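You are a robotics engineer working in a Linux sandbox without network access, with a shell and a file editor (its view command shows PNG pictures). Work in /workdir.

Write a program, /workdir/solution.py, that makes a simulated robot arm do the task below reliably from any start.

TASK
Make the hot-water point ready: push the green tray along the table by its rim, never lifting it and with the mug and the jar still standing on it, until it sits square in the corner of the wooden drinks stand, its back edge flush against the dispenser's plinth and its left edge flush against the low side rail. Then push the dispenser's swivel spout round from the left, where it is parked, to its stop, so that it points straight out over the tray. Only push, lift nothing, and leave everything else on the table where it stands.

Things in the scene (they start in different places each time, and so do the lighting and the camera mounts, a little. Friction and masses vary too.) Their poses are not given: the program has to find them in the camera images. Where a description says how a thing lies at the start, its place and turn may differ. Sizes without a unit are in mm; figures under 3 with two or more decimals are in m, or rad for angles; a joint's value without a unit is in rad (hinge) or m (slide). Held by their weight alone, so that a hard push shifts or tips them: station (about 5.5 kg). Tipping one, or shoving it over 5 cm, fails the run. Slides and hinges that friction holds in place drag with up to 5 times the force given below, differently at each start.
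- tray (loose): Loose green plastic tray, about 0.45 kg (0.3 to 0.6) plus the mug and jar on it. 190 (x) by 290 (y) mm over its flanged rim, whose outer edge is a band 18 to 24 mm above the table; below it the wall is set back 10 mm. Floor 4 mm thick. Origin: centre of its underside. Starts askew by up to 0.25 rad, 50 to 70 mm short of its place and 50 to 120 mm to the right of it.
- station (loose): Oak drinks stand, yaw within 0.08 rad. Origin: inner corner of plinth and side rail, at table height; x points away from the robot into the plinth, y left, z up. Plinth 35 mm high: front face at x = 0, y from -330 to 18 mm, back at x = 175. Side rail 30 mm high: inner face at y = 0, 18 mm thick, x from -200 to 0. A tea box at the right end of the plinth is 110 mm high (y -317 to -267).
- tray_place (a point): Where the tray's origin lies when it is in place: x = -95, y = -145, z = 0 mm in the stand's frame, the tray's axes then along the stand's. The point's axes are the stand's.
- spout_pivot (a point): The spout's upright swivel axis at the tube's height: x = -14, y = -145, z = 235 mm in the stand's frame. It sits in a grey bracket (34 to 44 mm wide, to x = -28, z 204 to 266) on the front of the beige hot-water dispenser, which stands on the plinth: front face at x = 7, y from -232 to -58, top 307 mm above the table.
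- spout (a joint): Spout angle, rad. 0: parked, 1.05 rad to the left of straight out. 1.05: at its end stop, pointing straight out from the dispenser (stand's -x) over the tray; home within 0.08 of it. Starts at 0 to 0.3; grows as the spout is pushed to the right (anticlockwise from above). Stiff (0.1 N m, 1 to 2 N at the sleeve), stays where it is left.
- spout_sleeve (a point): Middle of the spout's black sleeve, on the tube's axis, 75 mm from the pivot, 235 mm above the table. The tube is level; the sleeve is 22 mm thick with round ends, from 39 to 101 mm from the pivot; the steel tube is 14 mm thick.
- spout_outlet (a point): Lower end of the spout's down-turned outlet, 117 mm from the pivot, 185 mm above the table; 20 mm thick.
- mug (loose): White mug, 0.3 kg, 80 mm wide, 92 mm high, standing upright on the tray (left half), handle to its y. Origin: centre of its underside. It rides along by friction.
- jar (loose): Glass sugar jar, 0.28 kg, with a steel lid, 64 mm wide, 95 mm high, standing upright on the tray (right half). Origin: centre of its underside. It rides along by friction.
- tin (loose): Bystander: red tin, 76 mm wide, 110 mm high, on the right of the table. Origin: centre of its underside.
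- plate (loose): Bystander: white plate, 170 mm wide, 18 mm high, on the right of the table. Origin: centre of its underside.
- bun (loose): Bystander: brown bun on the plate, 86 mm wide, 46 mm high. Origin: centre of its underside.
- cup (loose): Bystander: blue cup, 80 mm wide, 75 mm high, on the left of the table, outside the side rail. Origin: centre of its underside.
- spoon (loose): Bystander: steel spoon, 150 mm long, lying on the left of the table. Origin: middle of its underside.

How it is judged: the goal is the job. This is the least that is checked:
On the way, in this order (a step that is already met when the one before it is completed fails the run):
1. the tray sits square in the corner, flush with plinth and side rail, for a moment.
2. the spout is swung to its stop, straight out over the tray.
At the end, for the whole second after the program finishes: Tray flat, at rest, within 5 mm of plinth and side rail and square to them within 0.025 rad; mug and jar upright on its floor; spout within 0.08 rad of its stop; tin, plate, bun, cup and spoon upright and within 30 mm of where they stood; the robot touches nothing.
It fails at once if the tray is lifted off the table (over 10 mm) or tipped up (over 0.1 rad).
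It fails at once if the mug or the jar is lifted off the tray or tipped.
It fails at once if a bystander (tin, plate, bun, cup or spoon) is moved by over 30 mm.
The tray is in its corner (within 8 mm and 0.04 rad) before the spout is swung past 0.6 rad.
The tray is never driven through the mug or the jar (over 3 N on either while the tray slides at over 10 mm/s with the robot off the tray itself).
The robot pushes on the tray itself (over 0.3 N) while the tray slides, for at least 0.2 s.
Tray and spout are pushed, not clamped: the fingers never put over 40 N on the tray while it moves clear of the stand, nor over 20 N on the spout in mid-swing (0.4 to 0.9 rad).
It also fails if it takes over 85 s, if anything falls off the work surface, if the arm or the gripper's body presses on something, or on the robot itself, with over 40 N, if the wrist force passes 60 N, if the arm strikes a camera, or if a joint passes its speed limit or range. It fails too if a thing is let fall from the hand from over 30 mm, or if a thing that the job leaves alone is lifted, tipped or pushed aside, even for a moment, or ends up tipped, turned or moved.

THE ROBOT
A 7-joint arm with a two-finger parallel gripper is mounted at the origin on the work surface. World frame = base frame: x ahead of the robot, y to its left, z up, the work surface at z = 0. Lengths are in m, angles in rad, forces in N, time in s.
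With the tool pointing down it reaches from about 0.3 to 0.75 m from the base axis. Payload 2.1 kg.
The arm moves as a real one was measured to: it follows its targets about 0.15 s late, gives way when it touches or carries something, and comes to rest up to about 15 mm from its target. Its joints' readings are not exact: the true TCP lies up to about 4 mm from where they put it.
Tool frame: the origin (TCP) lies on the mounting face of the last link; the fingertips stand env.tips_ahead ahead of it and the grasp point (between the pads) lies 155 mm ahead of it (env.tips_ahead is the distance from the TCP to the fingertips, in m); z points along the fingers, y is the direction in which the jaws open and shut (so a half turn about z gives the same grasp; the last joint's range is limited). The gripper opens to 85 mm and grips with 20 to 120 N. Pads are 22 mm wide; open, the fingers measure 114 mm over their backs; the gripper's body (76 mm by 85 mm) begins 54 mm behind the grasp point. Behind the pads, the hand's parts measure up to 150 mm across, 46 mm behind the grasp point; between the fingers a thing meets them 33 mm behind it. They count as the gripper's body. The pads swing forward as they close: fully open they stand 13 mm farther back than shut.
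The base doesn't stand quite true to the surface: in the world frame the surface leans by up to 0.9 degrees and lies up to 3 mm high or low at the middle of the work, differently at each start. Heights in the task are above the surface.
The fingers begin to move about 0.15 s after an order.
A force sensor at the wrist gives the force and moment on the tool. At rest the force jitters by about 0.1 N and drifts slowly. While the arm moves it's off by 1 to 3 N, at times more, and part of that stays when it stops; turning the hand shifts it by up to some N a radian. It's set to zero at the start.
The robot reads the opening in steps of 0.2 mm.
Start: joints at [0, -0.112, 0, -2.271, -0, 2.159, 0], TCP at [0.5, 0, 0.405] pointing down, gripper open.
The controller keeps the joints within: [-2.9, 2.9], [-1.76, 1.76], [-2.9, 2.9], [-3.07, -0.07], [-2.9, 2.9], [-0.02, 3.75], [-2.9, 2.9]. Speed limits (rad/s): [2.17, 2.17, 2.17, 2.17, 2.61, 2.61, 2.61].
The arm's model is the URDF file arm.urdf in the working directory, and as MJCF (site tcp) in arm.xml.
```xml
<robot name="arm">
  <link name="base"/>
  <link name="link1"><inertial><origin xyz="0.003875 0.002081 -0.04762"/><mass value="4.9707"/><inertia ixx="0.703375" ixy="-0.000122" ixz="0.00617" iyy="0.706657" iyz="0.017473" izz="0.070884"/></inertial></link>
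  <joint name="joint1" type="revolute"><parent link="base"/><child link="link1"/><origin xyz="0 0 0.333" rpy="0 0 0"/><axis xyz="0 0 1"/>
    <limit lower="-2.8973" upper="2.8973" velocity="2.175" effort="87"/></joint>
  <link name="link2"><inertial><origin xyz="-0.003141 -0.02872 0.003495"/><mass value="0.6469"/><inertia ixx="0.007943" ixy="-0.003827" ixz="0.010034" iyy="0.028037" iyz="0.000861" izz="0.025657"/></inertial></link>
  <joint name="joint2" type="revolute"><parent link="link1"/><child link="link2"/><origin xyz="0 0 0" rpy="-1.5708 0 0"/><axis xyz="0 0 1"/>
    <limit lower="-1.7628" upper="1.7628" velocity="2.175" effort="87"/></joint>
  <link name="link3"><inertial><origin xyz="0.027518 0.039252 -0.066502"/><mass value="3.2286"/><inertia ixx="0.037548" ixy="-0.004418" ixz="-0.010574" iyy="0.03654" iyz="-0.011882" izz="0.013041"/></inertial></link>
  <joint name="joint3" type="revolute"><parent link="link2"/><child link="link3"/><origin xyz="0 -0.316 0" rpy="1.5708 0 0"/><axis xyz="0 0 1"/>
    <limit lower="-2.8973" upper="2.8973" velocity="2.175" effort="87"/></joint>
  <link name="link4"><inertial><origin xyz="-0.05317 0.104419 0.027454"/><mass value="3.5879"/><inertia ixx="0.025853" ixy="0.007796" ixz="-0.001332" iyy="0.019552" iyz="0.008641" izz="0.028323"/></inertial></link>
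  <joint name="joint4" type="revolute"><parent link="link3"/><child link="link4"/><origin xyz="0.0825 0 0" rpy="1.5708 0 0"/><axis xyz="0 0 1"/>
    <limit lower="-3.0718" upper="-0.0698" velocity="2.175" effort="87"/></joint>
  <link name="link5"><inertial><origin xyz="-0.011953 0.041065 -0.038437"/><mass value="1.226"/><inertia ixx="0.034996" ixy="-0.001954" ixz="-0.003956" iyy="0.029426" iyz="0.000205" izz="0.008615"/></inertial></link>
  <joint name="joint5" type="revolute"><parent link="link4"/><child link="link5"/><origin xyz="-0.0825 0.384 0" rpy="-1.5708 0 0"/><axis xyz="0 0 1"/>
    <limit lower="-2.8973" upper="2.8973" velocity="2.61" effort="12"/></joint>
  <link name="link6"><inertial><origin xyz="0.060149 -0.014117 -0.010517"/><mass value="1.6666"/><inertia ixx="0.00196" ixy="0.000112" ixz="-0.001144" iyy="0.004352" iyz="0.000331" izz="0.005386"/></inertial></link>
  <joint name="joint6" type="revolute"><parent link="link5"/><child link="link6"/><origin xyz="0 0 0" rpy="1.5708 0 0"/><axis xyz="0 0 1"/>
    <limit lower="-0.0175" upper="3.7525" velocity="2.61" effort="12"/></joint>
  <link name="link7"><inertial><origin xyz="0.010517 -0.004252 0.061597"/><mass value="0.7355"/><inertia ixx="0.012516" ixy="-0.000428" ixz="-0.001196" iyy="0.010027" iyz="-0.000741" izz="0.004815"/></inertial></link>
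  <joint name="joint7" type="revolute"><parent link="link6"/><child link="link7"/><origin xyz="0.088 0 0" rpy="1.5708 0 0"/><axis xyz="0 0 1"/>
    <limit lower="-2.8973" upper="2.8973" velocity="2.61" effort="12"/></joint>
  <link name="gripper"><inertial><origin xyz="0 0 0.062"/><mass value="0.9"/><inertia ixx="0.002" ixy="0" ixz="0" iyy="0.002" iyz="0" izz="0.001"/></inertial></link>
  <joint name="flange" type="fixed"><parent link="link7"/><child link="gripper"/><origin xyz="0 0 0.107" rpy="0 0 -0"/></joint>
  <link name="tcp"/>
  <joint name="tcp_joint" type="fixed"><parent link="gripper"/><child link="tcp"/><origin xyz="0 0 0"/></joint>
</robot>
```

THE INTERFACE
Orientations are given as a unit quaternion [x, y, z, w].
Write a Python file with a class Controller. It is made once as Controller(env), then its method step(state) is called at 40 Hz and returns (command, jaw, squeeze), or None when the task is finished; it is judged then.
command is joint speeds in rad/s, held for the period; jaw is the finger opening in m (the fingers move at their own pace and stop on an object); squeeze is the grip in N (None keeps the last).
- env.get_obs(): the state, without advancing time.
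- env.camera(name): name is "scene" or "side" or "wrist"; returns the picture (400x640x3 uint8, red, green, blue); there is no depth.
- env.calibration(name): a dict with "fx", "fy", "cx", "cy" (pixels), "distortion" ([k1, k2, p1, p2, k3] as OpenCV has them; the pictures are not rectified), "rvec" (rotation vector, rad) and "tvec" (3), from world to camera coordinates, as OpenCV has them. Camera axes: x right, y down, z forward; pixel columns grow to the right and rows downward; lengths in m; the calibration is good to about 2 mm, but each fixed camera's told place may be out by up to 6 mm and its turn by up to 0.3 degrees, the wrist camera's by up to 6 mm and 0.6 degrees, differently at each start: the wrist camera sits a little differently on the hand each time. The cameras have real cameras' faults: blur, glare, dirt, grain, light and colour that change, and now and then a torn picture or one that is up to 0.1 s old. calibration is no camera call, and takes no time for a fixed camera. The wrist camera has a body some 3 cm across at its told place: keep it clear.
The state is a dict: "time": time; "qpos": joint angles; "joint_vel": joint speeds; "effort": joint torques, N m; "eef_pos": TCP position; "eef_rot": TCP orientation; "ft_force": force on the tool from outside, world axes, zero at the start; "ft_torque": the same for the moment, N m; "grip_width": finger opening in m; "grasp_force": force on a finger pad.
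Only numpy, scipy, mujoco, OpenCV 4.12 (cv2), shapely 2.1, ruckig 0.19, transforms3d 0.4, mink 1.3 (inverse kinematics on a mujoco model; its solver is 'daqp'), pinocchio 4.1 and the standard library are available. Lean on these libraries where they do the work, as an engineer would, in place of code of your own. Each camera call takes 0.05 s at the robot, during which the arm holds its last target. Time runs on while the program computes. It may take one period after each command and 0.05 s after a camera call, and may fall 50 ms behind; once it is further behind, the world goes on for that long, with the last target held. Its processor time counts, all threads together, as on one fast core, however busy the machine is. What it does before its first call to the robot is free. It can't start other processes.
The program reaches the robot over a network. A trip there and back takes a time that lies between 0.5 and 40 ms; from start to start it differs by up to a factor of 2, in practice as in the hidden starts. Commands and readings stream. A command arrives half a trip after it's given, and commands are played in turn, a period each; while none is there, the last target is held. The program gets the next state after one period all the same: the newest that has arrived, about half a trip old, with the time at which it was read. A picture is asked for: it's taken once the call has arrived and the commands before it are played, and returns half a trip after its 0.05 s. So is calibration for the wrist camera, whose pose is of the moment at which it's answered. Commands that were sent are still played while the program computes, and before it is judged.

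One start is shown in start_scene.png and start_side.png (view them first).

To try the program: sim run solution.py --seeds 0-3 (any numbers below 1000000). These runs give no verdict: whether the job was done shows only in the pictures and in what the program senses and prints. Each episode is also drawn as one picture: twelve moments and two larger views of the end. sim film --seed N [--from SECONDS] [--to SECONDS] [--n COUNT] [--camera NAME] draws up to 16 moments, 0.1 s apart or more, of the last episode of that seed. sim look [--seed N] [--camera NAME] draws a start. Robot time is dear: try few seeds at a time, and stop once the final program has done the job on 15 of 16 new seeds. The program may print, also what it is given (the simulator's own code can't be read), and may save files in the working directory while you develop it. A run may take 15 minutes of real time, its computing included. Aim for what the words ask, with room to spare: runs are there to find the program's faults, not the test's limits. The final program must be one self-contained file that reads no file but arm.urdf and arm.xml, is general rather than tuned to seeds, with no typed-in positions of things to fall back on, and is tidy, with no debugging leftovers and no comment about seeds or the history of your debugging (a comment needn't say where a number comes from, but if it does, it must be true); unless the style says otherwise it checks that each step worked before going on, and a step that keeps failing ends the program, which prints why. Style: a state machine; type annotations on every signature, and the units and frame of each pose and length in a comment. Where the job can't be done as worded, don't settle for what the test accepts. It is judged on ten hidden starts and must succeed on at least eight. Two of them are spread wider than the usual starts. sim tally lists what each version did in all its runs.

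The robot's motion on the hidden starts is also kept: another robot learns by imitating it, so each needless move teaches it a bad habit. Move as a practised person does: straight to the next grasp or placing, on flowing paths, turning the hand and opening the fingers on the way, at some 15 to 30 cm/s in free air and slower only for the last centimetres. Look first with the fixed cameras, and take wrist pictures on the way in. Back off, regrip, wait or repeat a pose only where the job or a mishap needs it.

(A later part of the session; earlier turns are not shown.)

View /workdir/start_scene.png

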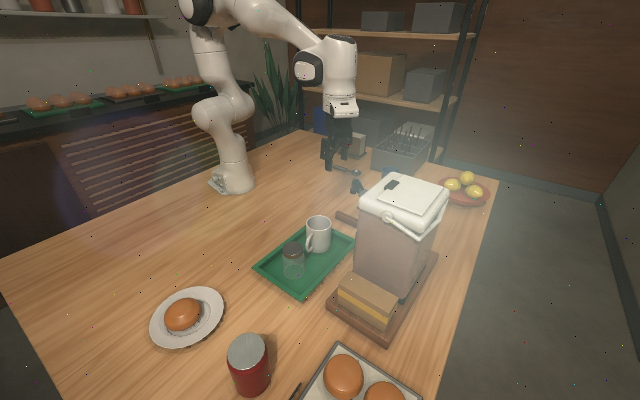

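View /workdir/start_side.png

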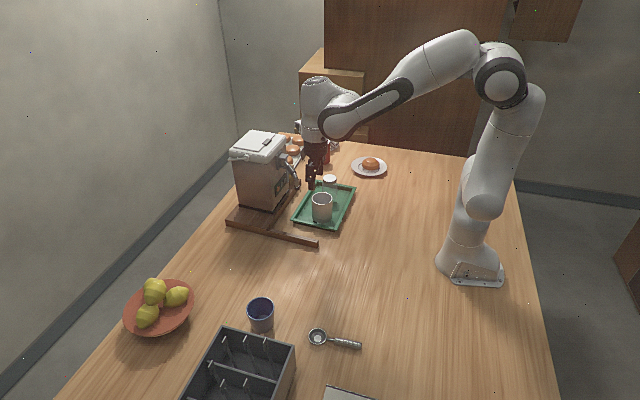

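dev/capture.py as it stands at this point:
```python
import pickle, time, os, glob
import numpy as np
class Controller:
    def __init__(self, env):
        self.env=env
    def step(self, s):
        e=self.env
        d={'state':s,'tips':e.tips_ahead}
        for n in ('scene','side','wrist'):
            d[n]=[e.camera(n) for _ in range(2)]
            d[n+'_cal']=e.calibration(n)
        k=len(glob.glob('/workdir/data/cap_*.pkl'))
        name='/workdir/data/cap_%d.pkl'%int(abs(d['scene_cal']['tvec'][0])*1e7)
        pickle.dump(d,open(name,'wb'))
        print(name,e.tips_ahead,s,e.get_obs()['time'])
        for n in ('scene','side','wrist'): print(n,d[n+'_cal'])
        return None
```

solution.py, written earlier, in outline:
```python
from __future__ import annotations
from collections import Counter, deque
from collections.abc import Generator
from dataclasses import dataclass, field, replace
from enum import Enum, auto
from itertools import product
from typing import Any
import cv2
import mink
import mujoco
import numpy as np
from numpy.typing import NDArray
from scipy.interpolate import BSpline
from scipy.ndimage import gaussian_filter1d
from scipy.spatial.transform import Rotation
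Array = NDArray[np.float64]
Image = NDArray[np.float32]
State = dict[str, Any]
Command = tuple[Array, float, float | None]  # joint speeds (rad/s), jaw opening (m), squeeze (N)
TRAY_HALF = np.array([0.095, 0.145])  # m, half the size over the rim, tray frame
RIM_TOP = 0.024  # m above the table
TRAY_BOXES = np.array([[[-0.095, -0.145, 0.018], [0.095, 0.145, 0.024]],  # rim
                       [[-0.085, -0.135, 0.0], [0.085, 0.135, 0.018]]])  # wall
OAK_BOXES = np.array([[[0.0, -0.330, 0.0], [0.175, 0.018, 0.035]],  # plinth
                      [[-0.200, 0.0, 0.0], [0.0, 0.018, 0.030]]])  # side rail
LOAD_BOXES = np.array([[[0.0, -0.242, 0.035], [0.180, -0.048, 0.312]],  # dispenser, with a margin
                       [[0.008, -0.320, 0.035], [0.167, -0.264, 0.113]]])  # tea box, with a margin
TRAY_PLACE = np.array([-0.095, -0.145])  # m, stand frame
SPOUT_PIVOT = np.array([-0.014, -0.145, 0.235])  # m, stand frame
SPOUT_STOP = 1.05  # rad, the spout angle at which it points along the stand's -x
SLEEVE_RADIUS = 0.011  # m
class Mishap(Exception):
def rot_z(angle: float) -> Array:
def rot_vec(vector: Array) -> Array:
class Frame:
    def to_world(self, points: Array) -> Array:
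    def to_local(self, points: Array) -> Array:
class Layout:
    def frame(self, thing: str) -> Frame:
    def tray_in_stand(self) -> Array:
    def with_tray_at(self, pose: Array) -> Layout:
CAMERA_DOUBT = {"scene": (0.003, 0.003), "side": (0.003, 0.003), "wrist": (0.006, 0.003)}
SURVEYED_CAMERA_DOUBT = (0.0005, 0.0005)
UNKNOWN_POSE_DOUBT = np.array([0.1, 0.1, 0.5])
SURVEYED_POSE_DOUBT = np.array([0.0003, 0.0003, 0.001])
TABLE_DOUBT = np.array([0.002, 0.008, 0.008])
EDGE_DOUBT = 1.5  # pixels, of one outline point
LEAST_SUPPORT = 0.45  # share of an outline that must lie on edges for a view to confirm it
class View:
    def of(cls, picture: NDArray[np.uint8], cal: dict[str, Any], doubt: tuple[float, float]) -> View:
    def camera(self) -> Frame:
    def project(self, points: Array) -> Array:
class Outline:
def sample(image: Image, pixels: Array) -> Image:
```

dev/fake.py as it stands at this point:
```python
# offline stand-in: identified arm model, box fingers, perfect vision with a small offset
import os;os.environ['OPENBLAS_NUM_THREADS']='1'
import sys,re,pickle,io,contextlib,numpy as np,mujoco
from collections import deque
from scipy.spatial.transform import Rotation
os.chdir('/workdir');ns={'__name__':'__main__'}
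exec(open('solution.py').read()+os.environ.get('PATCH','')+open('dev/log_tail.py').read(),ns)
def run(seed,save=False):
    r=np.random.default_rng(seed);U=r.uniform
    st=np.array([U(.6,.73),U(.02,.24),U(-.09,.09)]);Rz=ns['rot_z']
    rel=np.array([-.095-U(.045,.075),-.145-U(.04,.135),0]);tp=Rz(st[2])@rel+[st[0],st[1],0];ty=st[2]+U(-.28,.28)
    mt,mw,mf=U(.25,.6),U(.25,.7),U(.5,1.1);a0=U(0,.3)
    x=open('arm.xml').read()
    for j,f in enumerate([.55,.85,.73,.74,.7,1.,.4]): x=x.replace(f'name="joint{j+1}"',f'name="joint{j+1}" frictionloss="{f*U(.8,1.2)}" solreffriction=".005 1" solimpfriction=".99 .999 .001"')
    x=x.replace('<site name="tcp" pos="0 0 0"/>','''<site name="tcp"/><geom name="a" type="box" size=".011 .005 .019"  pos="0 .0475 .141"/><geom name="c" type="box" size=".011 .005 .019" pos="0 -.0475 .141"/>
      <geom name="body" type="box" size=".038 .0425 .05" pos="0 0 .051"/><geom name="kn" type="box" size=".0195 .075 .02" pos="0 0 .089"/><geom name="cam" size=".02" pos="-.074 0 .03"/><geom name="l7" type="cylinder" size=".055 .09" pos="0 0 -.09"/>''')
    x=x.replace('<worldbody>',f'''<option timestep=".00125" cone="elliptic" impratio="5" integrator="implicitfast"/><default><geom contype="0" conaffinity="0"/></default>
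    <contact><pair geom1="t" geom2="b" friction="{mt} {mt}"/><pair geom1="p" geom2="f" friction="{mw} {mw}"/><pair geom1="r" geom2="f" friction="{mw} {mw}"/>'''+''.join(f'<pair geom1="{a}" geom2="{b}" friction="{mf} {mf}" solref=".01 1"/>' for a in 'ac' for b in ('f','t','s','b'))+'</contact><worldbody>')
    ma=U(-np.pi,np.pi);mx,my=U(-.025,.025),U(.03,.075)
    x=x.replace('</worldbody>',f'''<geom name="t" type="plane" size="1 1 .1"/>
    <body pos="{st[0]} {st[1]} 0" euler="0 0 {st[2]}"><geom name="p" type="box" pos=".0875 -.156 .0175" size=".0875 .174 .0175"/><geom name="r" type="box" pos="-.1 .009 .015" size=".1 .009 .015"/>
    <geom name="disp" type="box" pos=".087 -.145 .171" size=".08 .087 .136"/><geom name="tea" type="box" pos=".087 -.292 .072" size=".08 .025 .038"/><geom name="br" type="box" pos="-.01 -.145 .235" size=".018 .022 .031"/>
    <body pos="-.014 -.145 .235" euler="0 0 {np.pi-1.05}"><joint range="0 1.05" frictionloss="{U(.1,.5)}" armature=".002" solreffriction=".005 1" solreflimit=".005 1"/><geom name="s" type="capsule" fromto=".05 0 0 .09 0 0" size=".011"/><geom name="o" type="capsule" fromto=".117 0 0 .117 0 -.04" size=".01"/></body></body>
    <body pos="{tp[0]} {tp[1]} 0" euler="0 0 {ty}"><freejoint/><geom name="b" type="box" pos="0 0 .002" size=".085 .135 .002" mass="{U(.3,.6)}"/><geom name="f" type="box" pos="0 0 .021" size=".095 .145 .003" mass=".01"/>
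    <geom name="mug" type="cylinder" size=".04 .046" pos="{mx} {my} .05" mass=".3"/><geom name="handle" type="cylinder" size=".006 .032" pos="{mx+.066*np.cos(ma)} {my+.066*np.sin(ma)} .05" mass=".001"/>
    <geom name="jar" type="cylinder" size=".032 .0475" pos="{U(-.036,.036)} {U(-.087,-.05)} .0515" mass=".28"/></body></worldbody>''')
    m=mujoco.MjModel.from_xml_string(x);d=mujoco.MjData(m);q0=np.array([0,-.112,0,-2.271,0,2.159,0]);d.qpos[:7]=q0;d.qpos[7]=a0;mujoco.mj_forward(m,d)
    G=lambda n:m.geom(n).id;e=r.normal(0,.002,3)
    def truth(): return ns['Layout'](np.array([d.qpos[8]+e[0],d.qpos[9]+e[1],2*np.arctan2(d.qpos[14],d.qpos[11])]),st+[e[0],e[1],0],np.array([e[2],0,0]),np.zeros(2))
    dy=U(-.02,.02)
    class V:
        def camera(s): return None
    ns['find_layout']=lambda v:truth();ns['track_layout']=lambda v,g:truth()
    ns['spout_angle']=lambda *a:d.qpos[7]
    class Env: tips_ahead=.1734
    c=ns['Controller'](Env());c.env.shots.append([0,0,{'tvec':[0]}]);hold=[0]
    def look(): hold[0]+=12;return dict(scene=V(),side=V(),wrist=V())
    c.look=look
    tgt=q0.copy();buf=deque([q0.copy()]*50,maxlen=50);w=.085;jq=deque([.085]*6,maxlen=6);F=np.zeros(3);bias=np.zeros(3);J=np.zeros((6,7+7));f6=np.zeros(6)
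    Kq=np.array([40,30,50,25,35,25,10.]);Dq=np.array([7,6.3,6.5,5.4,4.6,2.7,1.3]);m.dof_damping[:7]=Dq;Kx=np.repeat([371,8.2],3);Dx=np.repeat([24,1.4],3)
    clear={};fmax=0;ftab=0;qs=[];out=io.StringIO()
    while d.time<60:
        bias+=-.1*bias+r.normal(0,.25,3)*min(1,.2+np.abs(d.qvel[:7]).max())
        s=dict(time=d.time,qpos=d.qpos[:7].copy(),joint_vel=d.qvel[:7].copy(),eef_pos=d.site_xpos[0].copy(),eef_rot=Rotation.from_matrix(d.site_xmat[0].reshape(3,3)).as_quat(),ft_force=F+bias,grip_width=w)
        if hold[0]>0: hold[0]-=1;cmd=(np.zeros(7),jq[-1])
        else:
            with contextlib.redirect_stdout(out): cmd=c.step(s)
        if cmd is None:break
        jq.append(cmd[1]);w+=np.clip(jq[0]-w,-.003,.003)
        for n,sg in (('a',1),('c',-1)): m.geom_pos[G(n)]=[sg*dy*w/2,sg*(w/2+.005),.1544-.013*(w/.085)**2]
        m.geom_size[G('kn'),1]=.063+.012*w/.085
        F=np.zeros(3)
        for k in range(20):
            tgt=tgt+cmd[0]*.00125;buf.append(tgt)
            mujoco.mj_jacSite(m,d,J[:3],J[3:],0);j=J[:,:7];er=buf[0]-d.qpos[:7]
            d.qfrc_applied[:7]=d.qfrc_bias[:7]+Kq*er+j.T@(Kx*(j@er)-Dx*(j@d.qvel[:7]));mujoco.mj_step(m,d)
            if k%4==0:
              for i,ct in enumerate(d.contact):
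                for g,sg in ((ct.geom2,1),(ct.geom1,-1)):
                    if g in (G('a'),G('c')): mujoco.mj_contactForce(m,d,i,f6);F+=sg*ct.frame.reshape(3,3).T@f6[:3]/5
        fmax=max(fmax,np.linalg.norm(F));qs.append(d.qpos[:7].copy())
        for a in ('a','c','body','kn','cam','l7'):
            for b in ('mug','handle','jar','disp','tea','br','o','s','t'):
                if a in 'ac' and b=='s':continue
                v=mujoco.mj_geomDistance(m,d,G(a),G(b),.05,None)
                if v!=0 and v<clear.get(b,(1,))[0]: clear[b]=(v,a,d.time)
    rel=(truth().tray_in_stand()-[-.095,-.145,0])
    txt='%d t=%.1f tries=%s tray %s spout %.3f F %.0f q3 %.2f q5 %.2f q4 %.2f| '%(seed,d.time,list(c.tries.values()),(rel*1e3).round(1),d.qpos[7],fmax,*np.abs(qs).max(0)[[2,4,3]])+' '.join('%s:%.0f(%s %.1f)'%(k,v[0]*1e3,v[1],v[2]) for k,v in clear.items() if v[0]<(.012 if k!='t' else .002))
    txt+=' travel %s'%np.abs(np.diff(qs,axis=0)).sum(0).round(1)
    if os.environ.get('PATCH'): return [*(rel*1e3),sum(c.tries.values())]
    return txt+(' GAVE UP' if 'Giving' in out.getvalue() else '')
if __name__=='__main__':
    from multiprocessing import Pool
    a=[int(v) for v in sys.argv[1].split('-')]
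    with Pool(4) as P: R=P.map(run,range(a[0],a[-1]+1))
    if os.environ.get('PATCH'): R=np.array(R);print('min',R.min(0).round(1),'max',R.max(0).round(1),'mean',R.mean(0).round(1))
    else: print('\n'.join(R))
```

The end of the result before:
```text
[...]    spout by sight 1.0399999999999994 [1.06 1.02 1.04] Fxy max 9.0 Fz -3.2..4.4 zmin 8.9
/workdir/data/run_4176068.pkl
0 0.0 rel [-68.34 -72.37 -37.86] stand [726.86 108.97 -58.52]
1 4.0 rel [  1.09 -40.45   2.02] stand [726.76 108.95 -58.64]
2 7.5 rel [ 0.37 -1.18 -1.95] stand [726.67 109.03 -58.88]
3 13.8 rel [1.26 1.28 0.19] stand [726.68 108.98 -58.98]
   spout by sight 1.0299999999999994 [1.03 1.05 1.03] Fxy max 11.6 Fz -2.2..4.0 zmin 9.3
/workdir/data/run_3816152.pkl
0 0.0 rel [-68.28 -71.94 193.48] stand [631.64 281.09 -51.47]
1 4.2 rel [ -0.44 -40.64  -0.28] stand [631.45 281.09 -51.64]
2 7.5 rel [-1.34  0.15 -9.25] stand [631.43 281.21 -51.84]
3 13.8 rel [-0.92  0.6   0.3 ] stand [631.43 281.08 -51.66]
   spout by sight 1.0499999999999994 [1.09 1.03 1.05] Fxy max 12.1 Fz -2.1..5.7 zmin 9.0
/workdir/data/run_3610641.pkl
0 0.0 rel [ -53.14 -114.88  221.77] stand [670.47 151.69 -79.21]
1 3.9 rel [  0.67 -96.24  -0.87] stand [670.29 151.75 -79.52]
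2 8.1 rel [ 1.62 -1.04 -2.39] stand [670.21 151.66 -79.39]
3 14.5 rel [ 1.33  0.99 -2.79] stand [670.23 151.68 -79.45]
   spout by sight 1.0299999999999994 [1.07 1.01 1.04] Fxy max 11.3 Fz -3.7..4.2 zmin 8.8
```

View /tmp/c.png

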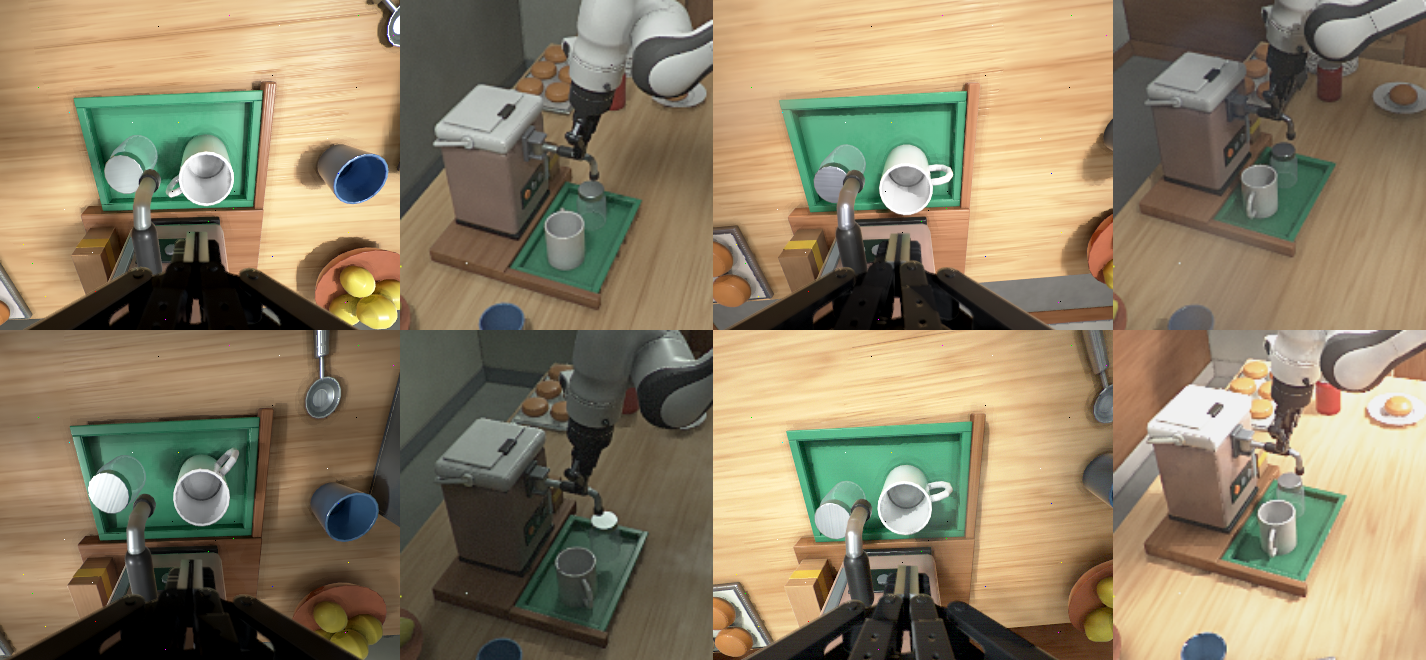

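```bash
cd /workdir; python - <<'E'
s=open('dev/fake.py').read()
def rep(a,b):
    global s
    assert a in s,a
    s=s.replace(a,b)
rep("U(.6,.73),U(.02,.24),U(-.09,.09)","U(.575,.77),U(-.0,.34),U(-.12,.12)")
rep("U(.045,.075),-.145-U(.04,.135)","U(.045,.085),-.145-U(.035,.145)");rep("U(-.28,.28)","U(-.33,.33)")
rep('''<geom name="t" type="plane" size="1 1 .1"/>''','''<geom name="t" type="plane" size="1 1 .1"/><geom name="tin" type="cylinder" size=".038 .055" pos="{U(.57,.65)} {U(-.54,-.45)} .055"/><geom name="plate" type="cylinder" size=".085 .009" pos="{U(.35,.47)} {U(-.58,-.48)} .009"/>''')
rep("'o','s','t')","'o','s','t','tin','plate')")
rep("txt+=' travel %s'%np.abs(np.diff(qs,axis=0)).sum(0).round(1)","txt+=' st %s rel0 %.2f '%(st.round(2),ty-st[2])+(out.getvalue().replace('\\n',' ') if sum(c.tries.values())!=4 else '')")
open('dev/fake.py','w').write(s)
E
python dev/fake.py 100-179 | sed -E 's/ o:([6-9]|1[0-2])\([a-z0-9. ]*\)//; s/ q3.*q4/ q4/; s/spout 1.050/ok/'
```

```bash
cd /workdir; cat > dev/capture.py <<'E'
import pickle
class Controller:
    def __init__(self, env): self.env=env
    def step(self, s):
        e=self.env;d={}
        for n in ('scene','side','wrist'):
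            d[n]=[e.camera(n)];d[n+'_cal']=e.calibration(n)
        pickle.dump(d,open('/workdir/data/cap_%d.pkl'%int(abs(d['scene_cal']['tvec'][0])*1e7),'wb'))
E
sim run dev/capture.py --seeds 20-43 | tail -1
cat > dev/tv2.py <<'E'
import os;os.environ['OPENBLAS_NUM_THREADS']='1'
import sys,glob,pickle;sys.path.insert(0,'/workdir')
import solution as S
from solution import *
np.set_printoptions(precision=2,suppress=True,linewidth=200)
for f in sorted(glob.glob('/workdir/data/cap_*')):
    d=pickle.load(open(f,'rb'));V=[View.of(d[n][0],d[n+'_cal'],k) for n,k in CAMERA_DOUBT.items()];L=find_layout(V)
    if L is None: print(f,'NONE',spot_tray(V));continue
    sh=[]
    for th in ('tray','stand'):
        for v in V:
            l=outline(v,th,L,False);fo,w=find_edges(l,L,2);p=v.project(L.frame(th).to_world(l.points));sh.append(np.mean((np.abs(((p-fo)*l.normals).sum(1))<1.2)&(w>.3)))
    print(f[-11:-4],L.stand,(L.tray_in_stand()-[*TRAY_PLACE,0])*[1e3,1e3,1],np.array(sh),L.table*1e3,max(abs(v.error).max() for v in V).round(3))
E
python dev/tv2.py
```

```text
100 t=14.9 tries=[1, 1, 1, 1] tray [-0.  0. -0.] ok F 14 q4 2.58| st [ 0.74  0.2  -0.05] rel0 0.06 
101 t=14.5 tries=[1, 1, 1, 1] tray [-0.  0.  0.] ok F 15 q4 2.35| st [0.76 0.12 0.07] rel0 0.28 
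102 t=15.0 tries=[1, 1, 1, 1] tray [ 0.  0. -0.] ok F 18 q4 2.89|  st [0.61 0.2  0.08] rel0 -0.02 
103 t=15.7 tries=[1, 1, 1, 1] tray [ 0.  0. -0.] ok F 12 q4 2.93| jar:11(body 7.2) st [ 0.64  0.08 -0.08] rel0 -0.26 
104 t=14.3 tries=[1, 1, 1, 1] tray [ 0.  0. -0.] ok F 12 q4 2.63| st [ 0.74  0.24 -0.07] rel0 0.17 
105 t=14.5 tries=[1, 1, 1, 1] tray [-0.  0. -0.] ok F 15 q4 2.75| st [ 0.7   0.34 -0.1 ] rel0 -0.19 
106 t=15.9 tries=[1, 1, 1, 1] tray [-0. -0. -0.] ok F 10 q4 2.44| tin:5(body 6.3) st [ 0.77  0.01 -0.09] rel0 -0.24 
107 t=14.8 tries=[1, 1, 1, 1] tray [-0. -0.  0.] ok F 13 q4 2.77|  st [0.7  0.16 0.  ] rel0 -0.28 
108 t=14.2 tries=[1, 1, 1, 1] tray [-0.1 -0.  -0. ] ok F 16 q4 2.66| st [ 0.74  0.21 -0.09] rel0 -0.28 
109 t=14.5 tries=[1, 1, 1, 1] tray [ 0. -0. -0.] ok F 10 q4 2.75| st [0.68 0.29 0.06] rel0 -0.20 
110 t=14.2 tries=[1, 1, 1, 1] tray [-0.  0.  0.] ok F 10 q4 2.44| st [0.76 0.17 0.05] rel0 0.25 
111 t=15.7 tries=[1, 1, 1, 1] tray [-0.  0.  0.] ok F 13 q4 2.87| jar:12(body 7.2) st [0.6  0.06 0.  ] rel0 -0.26 
112 t=13.8 tries=[1, 1, 1, 1] tray [-0.  -0.  -0.1] ok F 10 q4 2.95|  st [0.6  0.29 0.07] rel0 -0.00 
113 t=15.4 tries=[1, 1, 1, 1] tray [-0. -0. -0.] ok F 14 q4 2.84| o:3(c 0.9) st [ 0.59  0.05 -0.09] rel0 0.33 
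114 t=15.3 tries=[1, 1, 1, 1] tray [-0.  0. -0.] ok F 12 q4 2.52| jar:9(body 7.3) st [ 0.72  0.05 -0.02] rel0 0.10 
115 t=14.1 tries=[1, 1, 1, 1] tray [-0. -0. -0.] ok F 11 q4 2.76| jar:5(body 4.1) st [0.71 0.21 0.01] rel0 -0.25 
116 t=15.2 tries=[1, 1, 1, 1] tray [-0.  0. -0.] ok F 11 q4 2.98| st [0.61 0.3  0.11] rel0 0.06 
117 t=14.6 tries=[1, 1, 1, 1] tray [-0.  0. -0.] ok F 11 q4 2.44| jar:7(body 2.9) st [0.75 0.05 0.02] rel0 -0.13 
118 t=14.6 tries=[1, 1, 1, 1] tray [-0. -0. -0.] ok F 16 q4 2.55|  st [ 0.76  0.32 -0.05] rel0 -0.31 
119 t=14.6 tries=[1, 1, 1, 1] tray [-0.  -0.  -0.1] ok F 13 q4 2.46| disp:11(body 11.5) st [0.76 0.25 0.08] rel0 -0.31 
120 t=15.2 tries=[1, 1, 1, 1] tray [ 0. -0. -0.] ok F 14 q4 2.48| handle:7(kn 3.0) st [ 0.74  0.02 -0.06] rel0 0.04 
121 t=15.1 tries=[1, 1, 1, 1] tray [-0.  0. -0.] ok F 11 q4 2.47| st [0.7  0.1  0.08] rel0 0.19 
122 t=15.3 tries=[1, 1, 1, 1] tray [ 0.  0. -0.] ok F 15 q4 2.44| st [ 0.74  0.06 -0.03] rel0 0.00 
123 t=14.3 tries=[1, 1, 1, 1] tray [-0.  0. -0.] ok F 13 q4 2.53| st [ 0.71  0.02 -0.07] rel0 0.21 
124 t=15.2 tries=[1, 1, 1, 1] tray [ 0.  0. -0.] ok F 9 q4 2.50| st [0.73 0.27 0.11] rel0 0.29 
125 t=13.6 tries=[1, 1, 1, 1] tray [-0. -0. -0.] ok F 10 q4 2.57| st [ 0.74  0.17 -0.03] rel0 0.18 
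126 t=15.7 tries=[1, 1, 1, 1] tray [-0.  -0.  -0.1] ok F 18 q4 3.03| disp:11(body 12.9) st [ 0.58  0.32 -0.1 ] rel0 -0.26 
127 t=15.0 tries=[1, 1, 1, 1] tray [-0. -0. -0.] ok F 15 q4 3.00| o:4(c 0.6) st [ 0.59  0.07 -0.05] rel0 0.06 
128 t=14.0 tries=[1, 1, 1, 1] tray [0. 0. 0.] ok F 12 q4 2.72| handle:-3(body 3.8) st [ 0.7   0.16 -0.02] rel0 0.06 
129 t=15.8 tries=[1, 1, 1, 1] tray [ 0. -0. -0.] ok F 20 q4 2.53| jar:8(body 3.4) st [0.65 0.08 0.1 ] rel0 0.19 
130 t=15.6 tries=[1, 1, 1, 1] tray [-0. -0. -0.] ok F 11 q4 2.63| jar:9(body 8.9) st [ 0.66  0.03 -0.05] rel0 -0.03 
131 t=13.7 tries=[1, 1, 1, 1] tray [-0.  0.  0.] ok F 26 q4 2.63| handle:9(body 3.5) st [0.7  0.2  0.01] rel0 0.32 
132 t=15.4 tries=[1, 1, 1, 1] tray [-0.  0.  0.] ok F 12 q4 3.01| st [0.6  0.27 0.06] rel0 0.07 
133 t=14.8 tries=[1, 1, 1, 1] tray [-0.1 -0.  -0.1] ok F 13 q4 2.60| st [ 0.77  0.17 -0.03] rel0 -0.17 
134 t=14.6 tries=[1, 1, 1, 1] tray [-0. -0. -0.] ok F 11 q4 2.52| st [0.76 0.17 0.01] rel0 0.20 
135 t=14.8 tries=[1, 1, 1, 1] tray [-0. -0. -0.] ok F 19 q4 2.74| st [0.68 0.1  0.1 ] rel0 -0.21 
136 t=15.9 tries=[1, 1, 1, 1] tray [-0. -0. -0.] ok F 12 q4 2.81| st [ 0.6   0.02 -0.09] rel0 0.00 
137 t=15.0 tries=[1, 1, 1, 1] tray [-0.  0. -0.] ok F 12 q4 2.57| jar:8(body 6.9) st [ 0.74  0.09 -0.02] rel0 -0.02 
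138 t=15.2 tries=[1, 1, 1, 1] tray [-0.5 -0.3 -2.8] ok F 11 q4 2.81| st [0.69 0.27 0.01] rel0 0.06 
139 t=15.3 tries=[1, 1, 1, 1] tray [-0.  0.  0.] ok F 19 q4 2.89| handle:12(kn 4.3) jar:9(body 6.9) disp:11(body 12.3) st [ 0.66  0.2  -0.09] rel0 -0.27 
140 t=14.4 tries=[1, 1, 1, 1] tray [-0.  0.  0.] ok F 10 q4 2.62| handle:9(body 2.5) st [0.71 0.21 0.05] rel0 0.04 
141 t=14.6 tries=[1, 1, 1, 1] tray [-0.  -0.  -0.1] ok F 10 q4 2.73| st [ 0.72  0.34 -0.12] rel0 0.07 
142 t=16.1 tries=[1, 1, 1, 1] tray [ 0. -0. -0.] ok F 16 q4 2.65| handle:8(body 5.3) o:5(c 0.9) st [0.58 0.04 0.04] rel0 0.27 
143 t=14.8 tries=[1, 1, 1, 1] tray [-0.3 -0.1 -0.8] ok F 11 q4 2.86| st [0.66 0.33 0.  ] rel0 0.25 
144 t=14.5 tries=[1, 1, 1, 1] tray [-0. -0. -0.] ok F 21 q4 2.55| st [ 0.73  0.02 -0.05] rel0 -0.28 
145 t=15.7 tries=[1, 1, 1, 1] tray [-0.  0. -0.] ok F 11 q4 2.39|  st [0.69 0.09 0.09] rel0 0.12 
146 t=15.5 tries=[1, 1, 1, 1] tray [-0. -0. -0.] ok F 9 q4 2.60| st [ 0.73  0.13 -0.02] rel0 -0.23 
147 t=14.8 tries=[1, 1, 1, 1] tray [ 0. -0.  0.] ok F 10 q4 2.53| st [0.77 0.27 0.03] rel0 -0.14 
148 t=14.4 tries=[1, 1, 1, 1] tray [-0. -0. -0.] ok F 11 q4 2.61|  st [0.7  0.19 0.06] rel0 0.29 
149 t=15.3 tries=[1, 1, 1, 1] tray [-0.  0. -0.] ok F 13 q4 3.02| o:-1(c 0.4) st [ 0.59  0.09 -0.07] rel0 -0.20 
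150 t=14.9 tries=[1, 1, 1, 1] tray [-0.  0.  0.] ok F 12 q4 3.01| st [0.58 0.32 0.07] rel0 0.15 
151 t=15.2 tries=[1, 1, 1, 1] tray [-0. -0. -0.] ok F 10 q4 2.73| jar:12(body 8.4) st [0.67 0.12 0.05] rel0 -0.01 
152 t=15.1 tries=[1, 1, 1, 1] tray [-0. -0.  0.] ok F 19 q4 2.90| jar:12(body 7.0) o:4(c 0.0) st [ 0.62  0.09 -0.11] rel0 0.19 
153 t=14.3 tries=[1, 1, 1, 1] tray [-0. -0. -0.] ok F 11 q4 2.63| st [ 0.76  0.18 -0.09] rel0 0.30 
154 t=15.1 tries=[1, 1, 1, 1] tray [-0.  -0.  -0.1] ok F 15 q4 2.82| jar:11(body 3.8) st [ 0.69  0.22 -0.07] rel0 -0.28 
155 t=14.5 tries=[1, 1, 1, 1] tray [ 0.  0. -0.] ok F 10 q4 2.98| st [ 0.64  0.28 -0.03] rel0 0.15 
156 t=15.0 tries=[1, 1, 1, 1] tray [-0. -0. -0.] ok F 14 q4 2.79| st [ 0.6  0.  -0.1] rel0 0.17 
157 t=14.2 tries=[1, 1, 1, 1] tray [ 0. -0.  0.] ok F 11 q4 2.92| st [ 0.63  0.29 -0.03] rel0 0.27 
158 t=14.9 tries=[1, 1, 1, 1] tray [-0.1 -0.  -0. ] ok F 13 q4 2.46| jar:12(body 7.5) st [0.76 0.26 0.02] rel0 0.32 
159 t=15.5 tries=[1, 1, 1, 1] tray [-0.1 -0.  -0.2] ok F 14 q4 2.63| st [ 0.73  0.2  -0.03] rel0 -0.08 
160 t=14.6 tries=[1, 1, 1, 1] tray [-0.  0.  0.] ok F 12 q4 2.84| st [ 0.68  0.2  -0.03] rel0 -0.09 
161 t=14.7 tries=[1, 1, 1, 1] tray [-0.1 -0.  -0.1] ok F 13 q4 2.89| st [ 0.67  0.25 -0.06] rel0 -0.22 
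162 t=14.9 tries=[1, 1, 1, 1] tray [-0.  0. -0.] ok F 10 q4 2.97| o:3(c 0.7) st [0.59 0.08 0.03] rel0 0.06 
163 t=14.7 tries=[1, 1, 1, 1] tray [-0.  0. -0.] ok F 11 q4 2.48| st [0.73 0.01 0.02] rel0 0.00 
164 t=14.8 tries=[1, 1, 1, 1] tray [-0. -0. -0.] ok F 15 q4 2.92| st [ 0.59  0.12 -0.03] rel0 0.31 
165 t=15.3 tries=[1, 1, 1, 1] tray [ 0. -0. -0.] ok F 11 q4 2.83| jar:7(body 4.1) st [0.67 0.2  0.07] rel0 -0.25 
166 t=15.9 tries=[1, 1, 1, 1] tray [-0.2 -0.1 -0.6] ok F 10 q4 2.33| st [0.71 0.06 0.05] rel0 0.11 
167 t=15.0 tries=[1, 1, 1, 1] tray [-0.  0. -0.] ok F 11 q4 2.99| st [0.6  0.22 0.02] rel0 -0.08 
168 t=15.7 tries=[1, 1, 1, 1] tray [-0. -0. -0.] ok F 9 q4 2.64| tin:-17(body 6.7) st [0.63 0.01 0.08] rel0 -0.10 
169 t=14.0 tries=[1, 1, 1, 1] tray [-0.  0. -0.] ok F 15 q4 2.87| handle:1(kn 3.9) st [ 0.67  0.26 -0.01] rel0 -0.20 
170 t=14.2 tries=[1, 1, 1, 1] tray [ 0. -0. -0.] ok F 10 q4 2.59| handle:11(body 4.1) disp:11(body 11.3) st [0.73 0.33 0.09] rel0 0.31 
171 t=14.9 tries=[1, 1, 1, 1] tray [-0.  0. -0.] ok F 11 q4 3.01| st [0.59 0.26 0.01] rel0 0.03 
172 t=14.7 tries=[1, 1, 1, 1] tray [-0.1 -0.  -0.3] ok F 10 q4 2.99| jar:11(body 6.7) st [0.61 0.31 0.02] rel0 -0.09 
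173 t=3.7 tries=[1, 2] tray [-61.6 -71.1  84.1] spout 0.284 F 65 q4 3.02| jar:5(body 2.9) st [ 0.59  0.17 -0.05] rel0 0.09 /workdir/data/run_0.pkl /workdir/data/run_0.pkl /workdir/data/run_0.pkl /workdir/data/run_0.pkl /workdir/data/run_0.pkl /workdir/data/run_0.pkl /workdir/data/run_0.pkl /workdir/data/run_0.pkl /workdir/data/run_0.pkl /workdir/data/run_0.pkl /workdir/data/run_0.pkl /workdir/data/run_0.pkl /workdir/data/run_0.pkl /workdir/data/run_0.pkl /workdir/data/run_0.pkl /workdir/data/run_0.pkl /workdir/data/run_0.pkl Tray: 61.6 mm short, 71.1 mm from the rail, 0.084 rad askew. Giving up: the hand ran into something. /workdir/data/run_0.pkl  GAVE UP
174 t=13.5 tries=[1, 1, 1, 1] tray [ 0.  0. -0.] ok F 14 q4 2.49| handle:6(body 2.4) st [0.75 0.28 0.1 ] rel0 0.03 
175 t=13.6 tries=[1, 1, 1, 1] tray [-0.  -0.  -0.1] ok F 11 q4 2.82| st [ 0.68  0.18 -0.1 ] rel0 -0.12 
176 t=15.7 tries=[1, 1, 1, 1] tray [-0.  0. -0.] ok F 12 q4 2.31|  st [0.75 0.05 0.1 ] rel0 -0.09 
177 t=15.3 tries=[1, 1, 1, 1] tray [-0.  0. -0.] ok F 11 q4 2.72| disp:11(body 12.3) st [0.67 0.11 0.02] rel0 -0.22 
178 t=14.7 tries=[1, 1, 1, 1] tray [-0. -0. -0.] ok F 11 q4 2.64| st [ 0.72  0.02 -0.12] rel0 0.06 
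179 t=14.7 tries=[1, 1, 1, 1] tray [-0.1 -0.  -0.2] ok F 13 q4 2.45| st [0.75 0.32 0.11] rel0 -0.24
```

```text
24 run
3464105 [ 0.64  0.29 -0.06] [ -55.41 -104.68    0.1 ] [0.88 0.95 0.93 0.81 0.82 0.7 ] [ 0.68  8.36 -4.93] 0.009
3548968 [ 0.66  0.02 -0.03] [-67.73 -50.48  -0.19] [0.91 0.94 0.94 0.97 0.85 0.71] [-1.23 -5.29 -6.2 ] 0.009
3558635 [0.69 0.06 0.01] [-71.77 -62.04  -0.03] [0.8  0.88 0.91 0.66 0.97 0.78] [-0.53  8.37 -7.1 ] 0.007
3575521 [ 0.7   0.09 -0.01] [ -72.03 -117.09    0.24] [0.9  0.96 0.88 1.   0.95 0.56] [ 0.09 14.92  6.63] 0.011
3578875 [ 0.7   0.18 -0.03] [ -56.55 -119.43   -0.1 ] [0.85 0.9  0.9  0.99 0.94 0.53] [-1.    8.41  7.88] 0.006
3661661 [ 0.63  0.26 -0.04] [-72.26 -90.67  -0.24] [0.66 0.93 1.   0.57 0.81 0.61] [-1.56 -1.43 -8.84] 0.006
3686910 [ 0.63  0.09 -0.02] [-61.43 -82.45  -0.13] [0.84 0.98 0.94 0.81 0.91 0.88] [-0.96 -3.34 -4.51] 0.007
3730078 [0.65 0.05 0.02] [-52.29 -60.69  -0.22] [0.78 0.98 0.91 0.76 0.67 0.77] [-1.98 -3.33 -3.53] 0.005
3744520 [0.63 0.02 0.03] [-61.   -76.1    0.03] [0.87 0.95 0.94 0.76 0.88 0.8 ] [-1.16 10.03 -5.54] 0.01
3753085 [0.7  0.25 0.03] [-62.91 -52.18  -0.16] [0.63 0.88 0.9  0.65 0.96 0.62] [-3.5   3.8  -7.75] 0.006
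3763622 [0.67 0.28 0.05] [-65.98 -83.31  -0.09] [0.9  0.93 0.94 0.81 0.93 0.59] [ 1.05 10.83 -9.13] 0.006
3781801 [0.62 0.13 0.05] [-67.77 -67.85  -0.04] [0.88 0.94 1.   0.81 0.92 0.7 ] [0.95 9.18 1.56] 0.008
3804487 [ 0.66  0.29 -0.08] [-64.03 -58.25   0.01] [0.83 0.93 0.94 0.71 0.95 0.33] [-0.36  9.02 -1.74] 0.006
3810730 [ 0.74  0.07 -0.04] [ -56.55 -110.61    0.23] [0.94 0.93 0.76 0.98 0.62 0.64] [-0.18 13.38  6.53] 0.007
3836918 [ 0.65  0.17 -0.04] [-53.45 -52.61   0.16] [0.89 0.96 0.97 0.5  0.92 0.79] [ 0.67  9.83 -2.36] 0.006
3842895 [ 0.66  0.14 -0.07] [-54.08 -85.74   0.05] [0.78 0.93 1.   0.54 1.   0.7 ] [-0.75  1.64 -7.6 ] 0.009
3856899 [0.63 0.26 0.01] [-55.13 -97.31  -0.06] [0.9  0.88 1.   0.98 0.86 0.74] [-2.28 13.17 -7.15] 0.007
3921429 [0.68 0.07 0.07] [-71.42 -88.52   0.16] [0.88 0.93 0.91 0.98 0.96 0.78] [-2.15  3.83  1.26] 0.003
3926635 [ 0.64  0.28 -0.05] [-64.76 -66.21  -0.16] [0.63 0.86 1.   0.88 0.86 0.61] [-2.2  -4.42 -3.56] 0.008
3944594 [ 0.64  0.21 -0.01] [-62.26 -48.9    0.12] [0.8  0.91 0.83 0.45 0.94 0.55] [-1.03  5.21 -6.09] 0.004
4054862 [ 0.7   0.25 -0.06] [-52.18 -90.1    0.22] [0.88 0.94 0.96 0.62 0.78 0.66] [-0.66 -4.23  0.94] 0.003
4085174 [0.61 0.22 0.02] [-52.59 -67.46  -0.18] [0.75 0.94 1.   0.92 0.58 0.64] [ 0.37  5.18 -0.01] 0.005
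4152999 [0.65 0.23 0.  ] [ -71.58 -111.84    0.09] [0.95 0.98 1.   0.84 0.97 0.66] [ -0.14  11.84 -10.47] 0.005
4159013 [0.66 0.22 0.02] [-56.41 -58.41   0.01] [0.9  0.93 1.   0.95 0.76 0.73] [-1.95  4.05  3.2 ] 0.005
```

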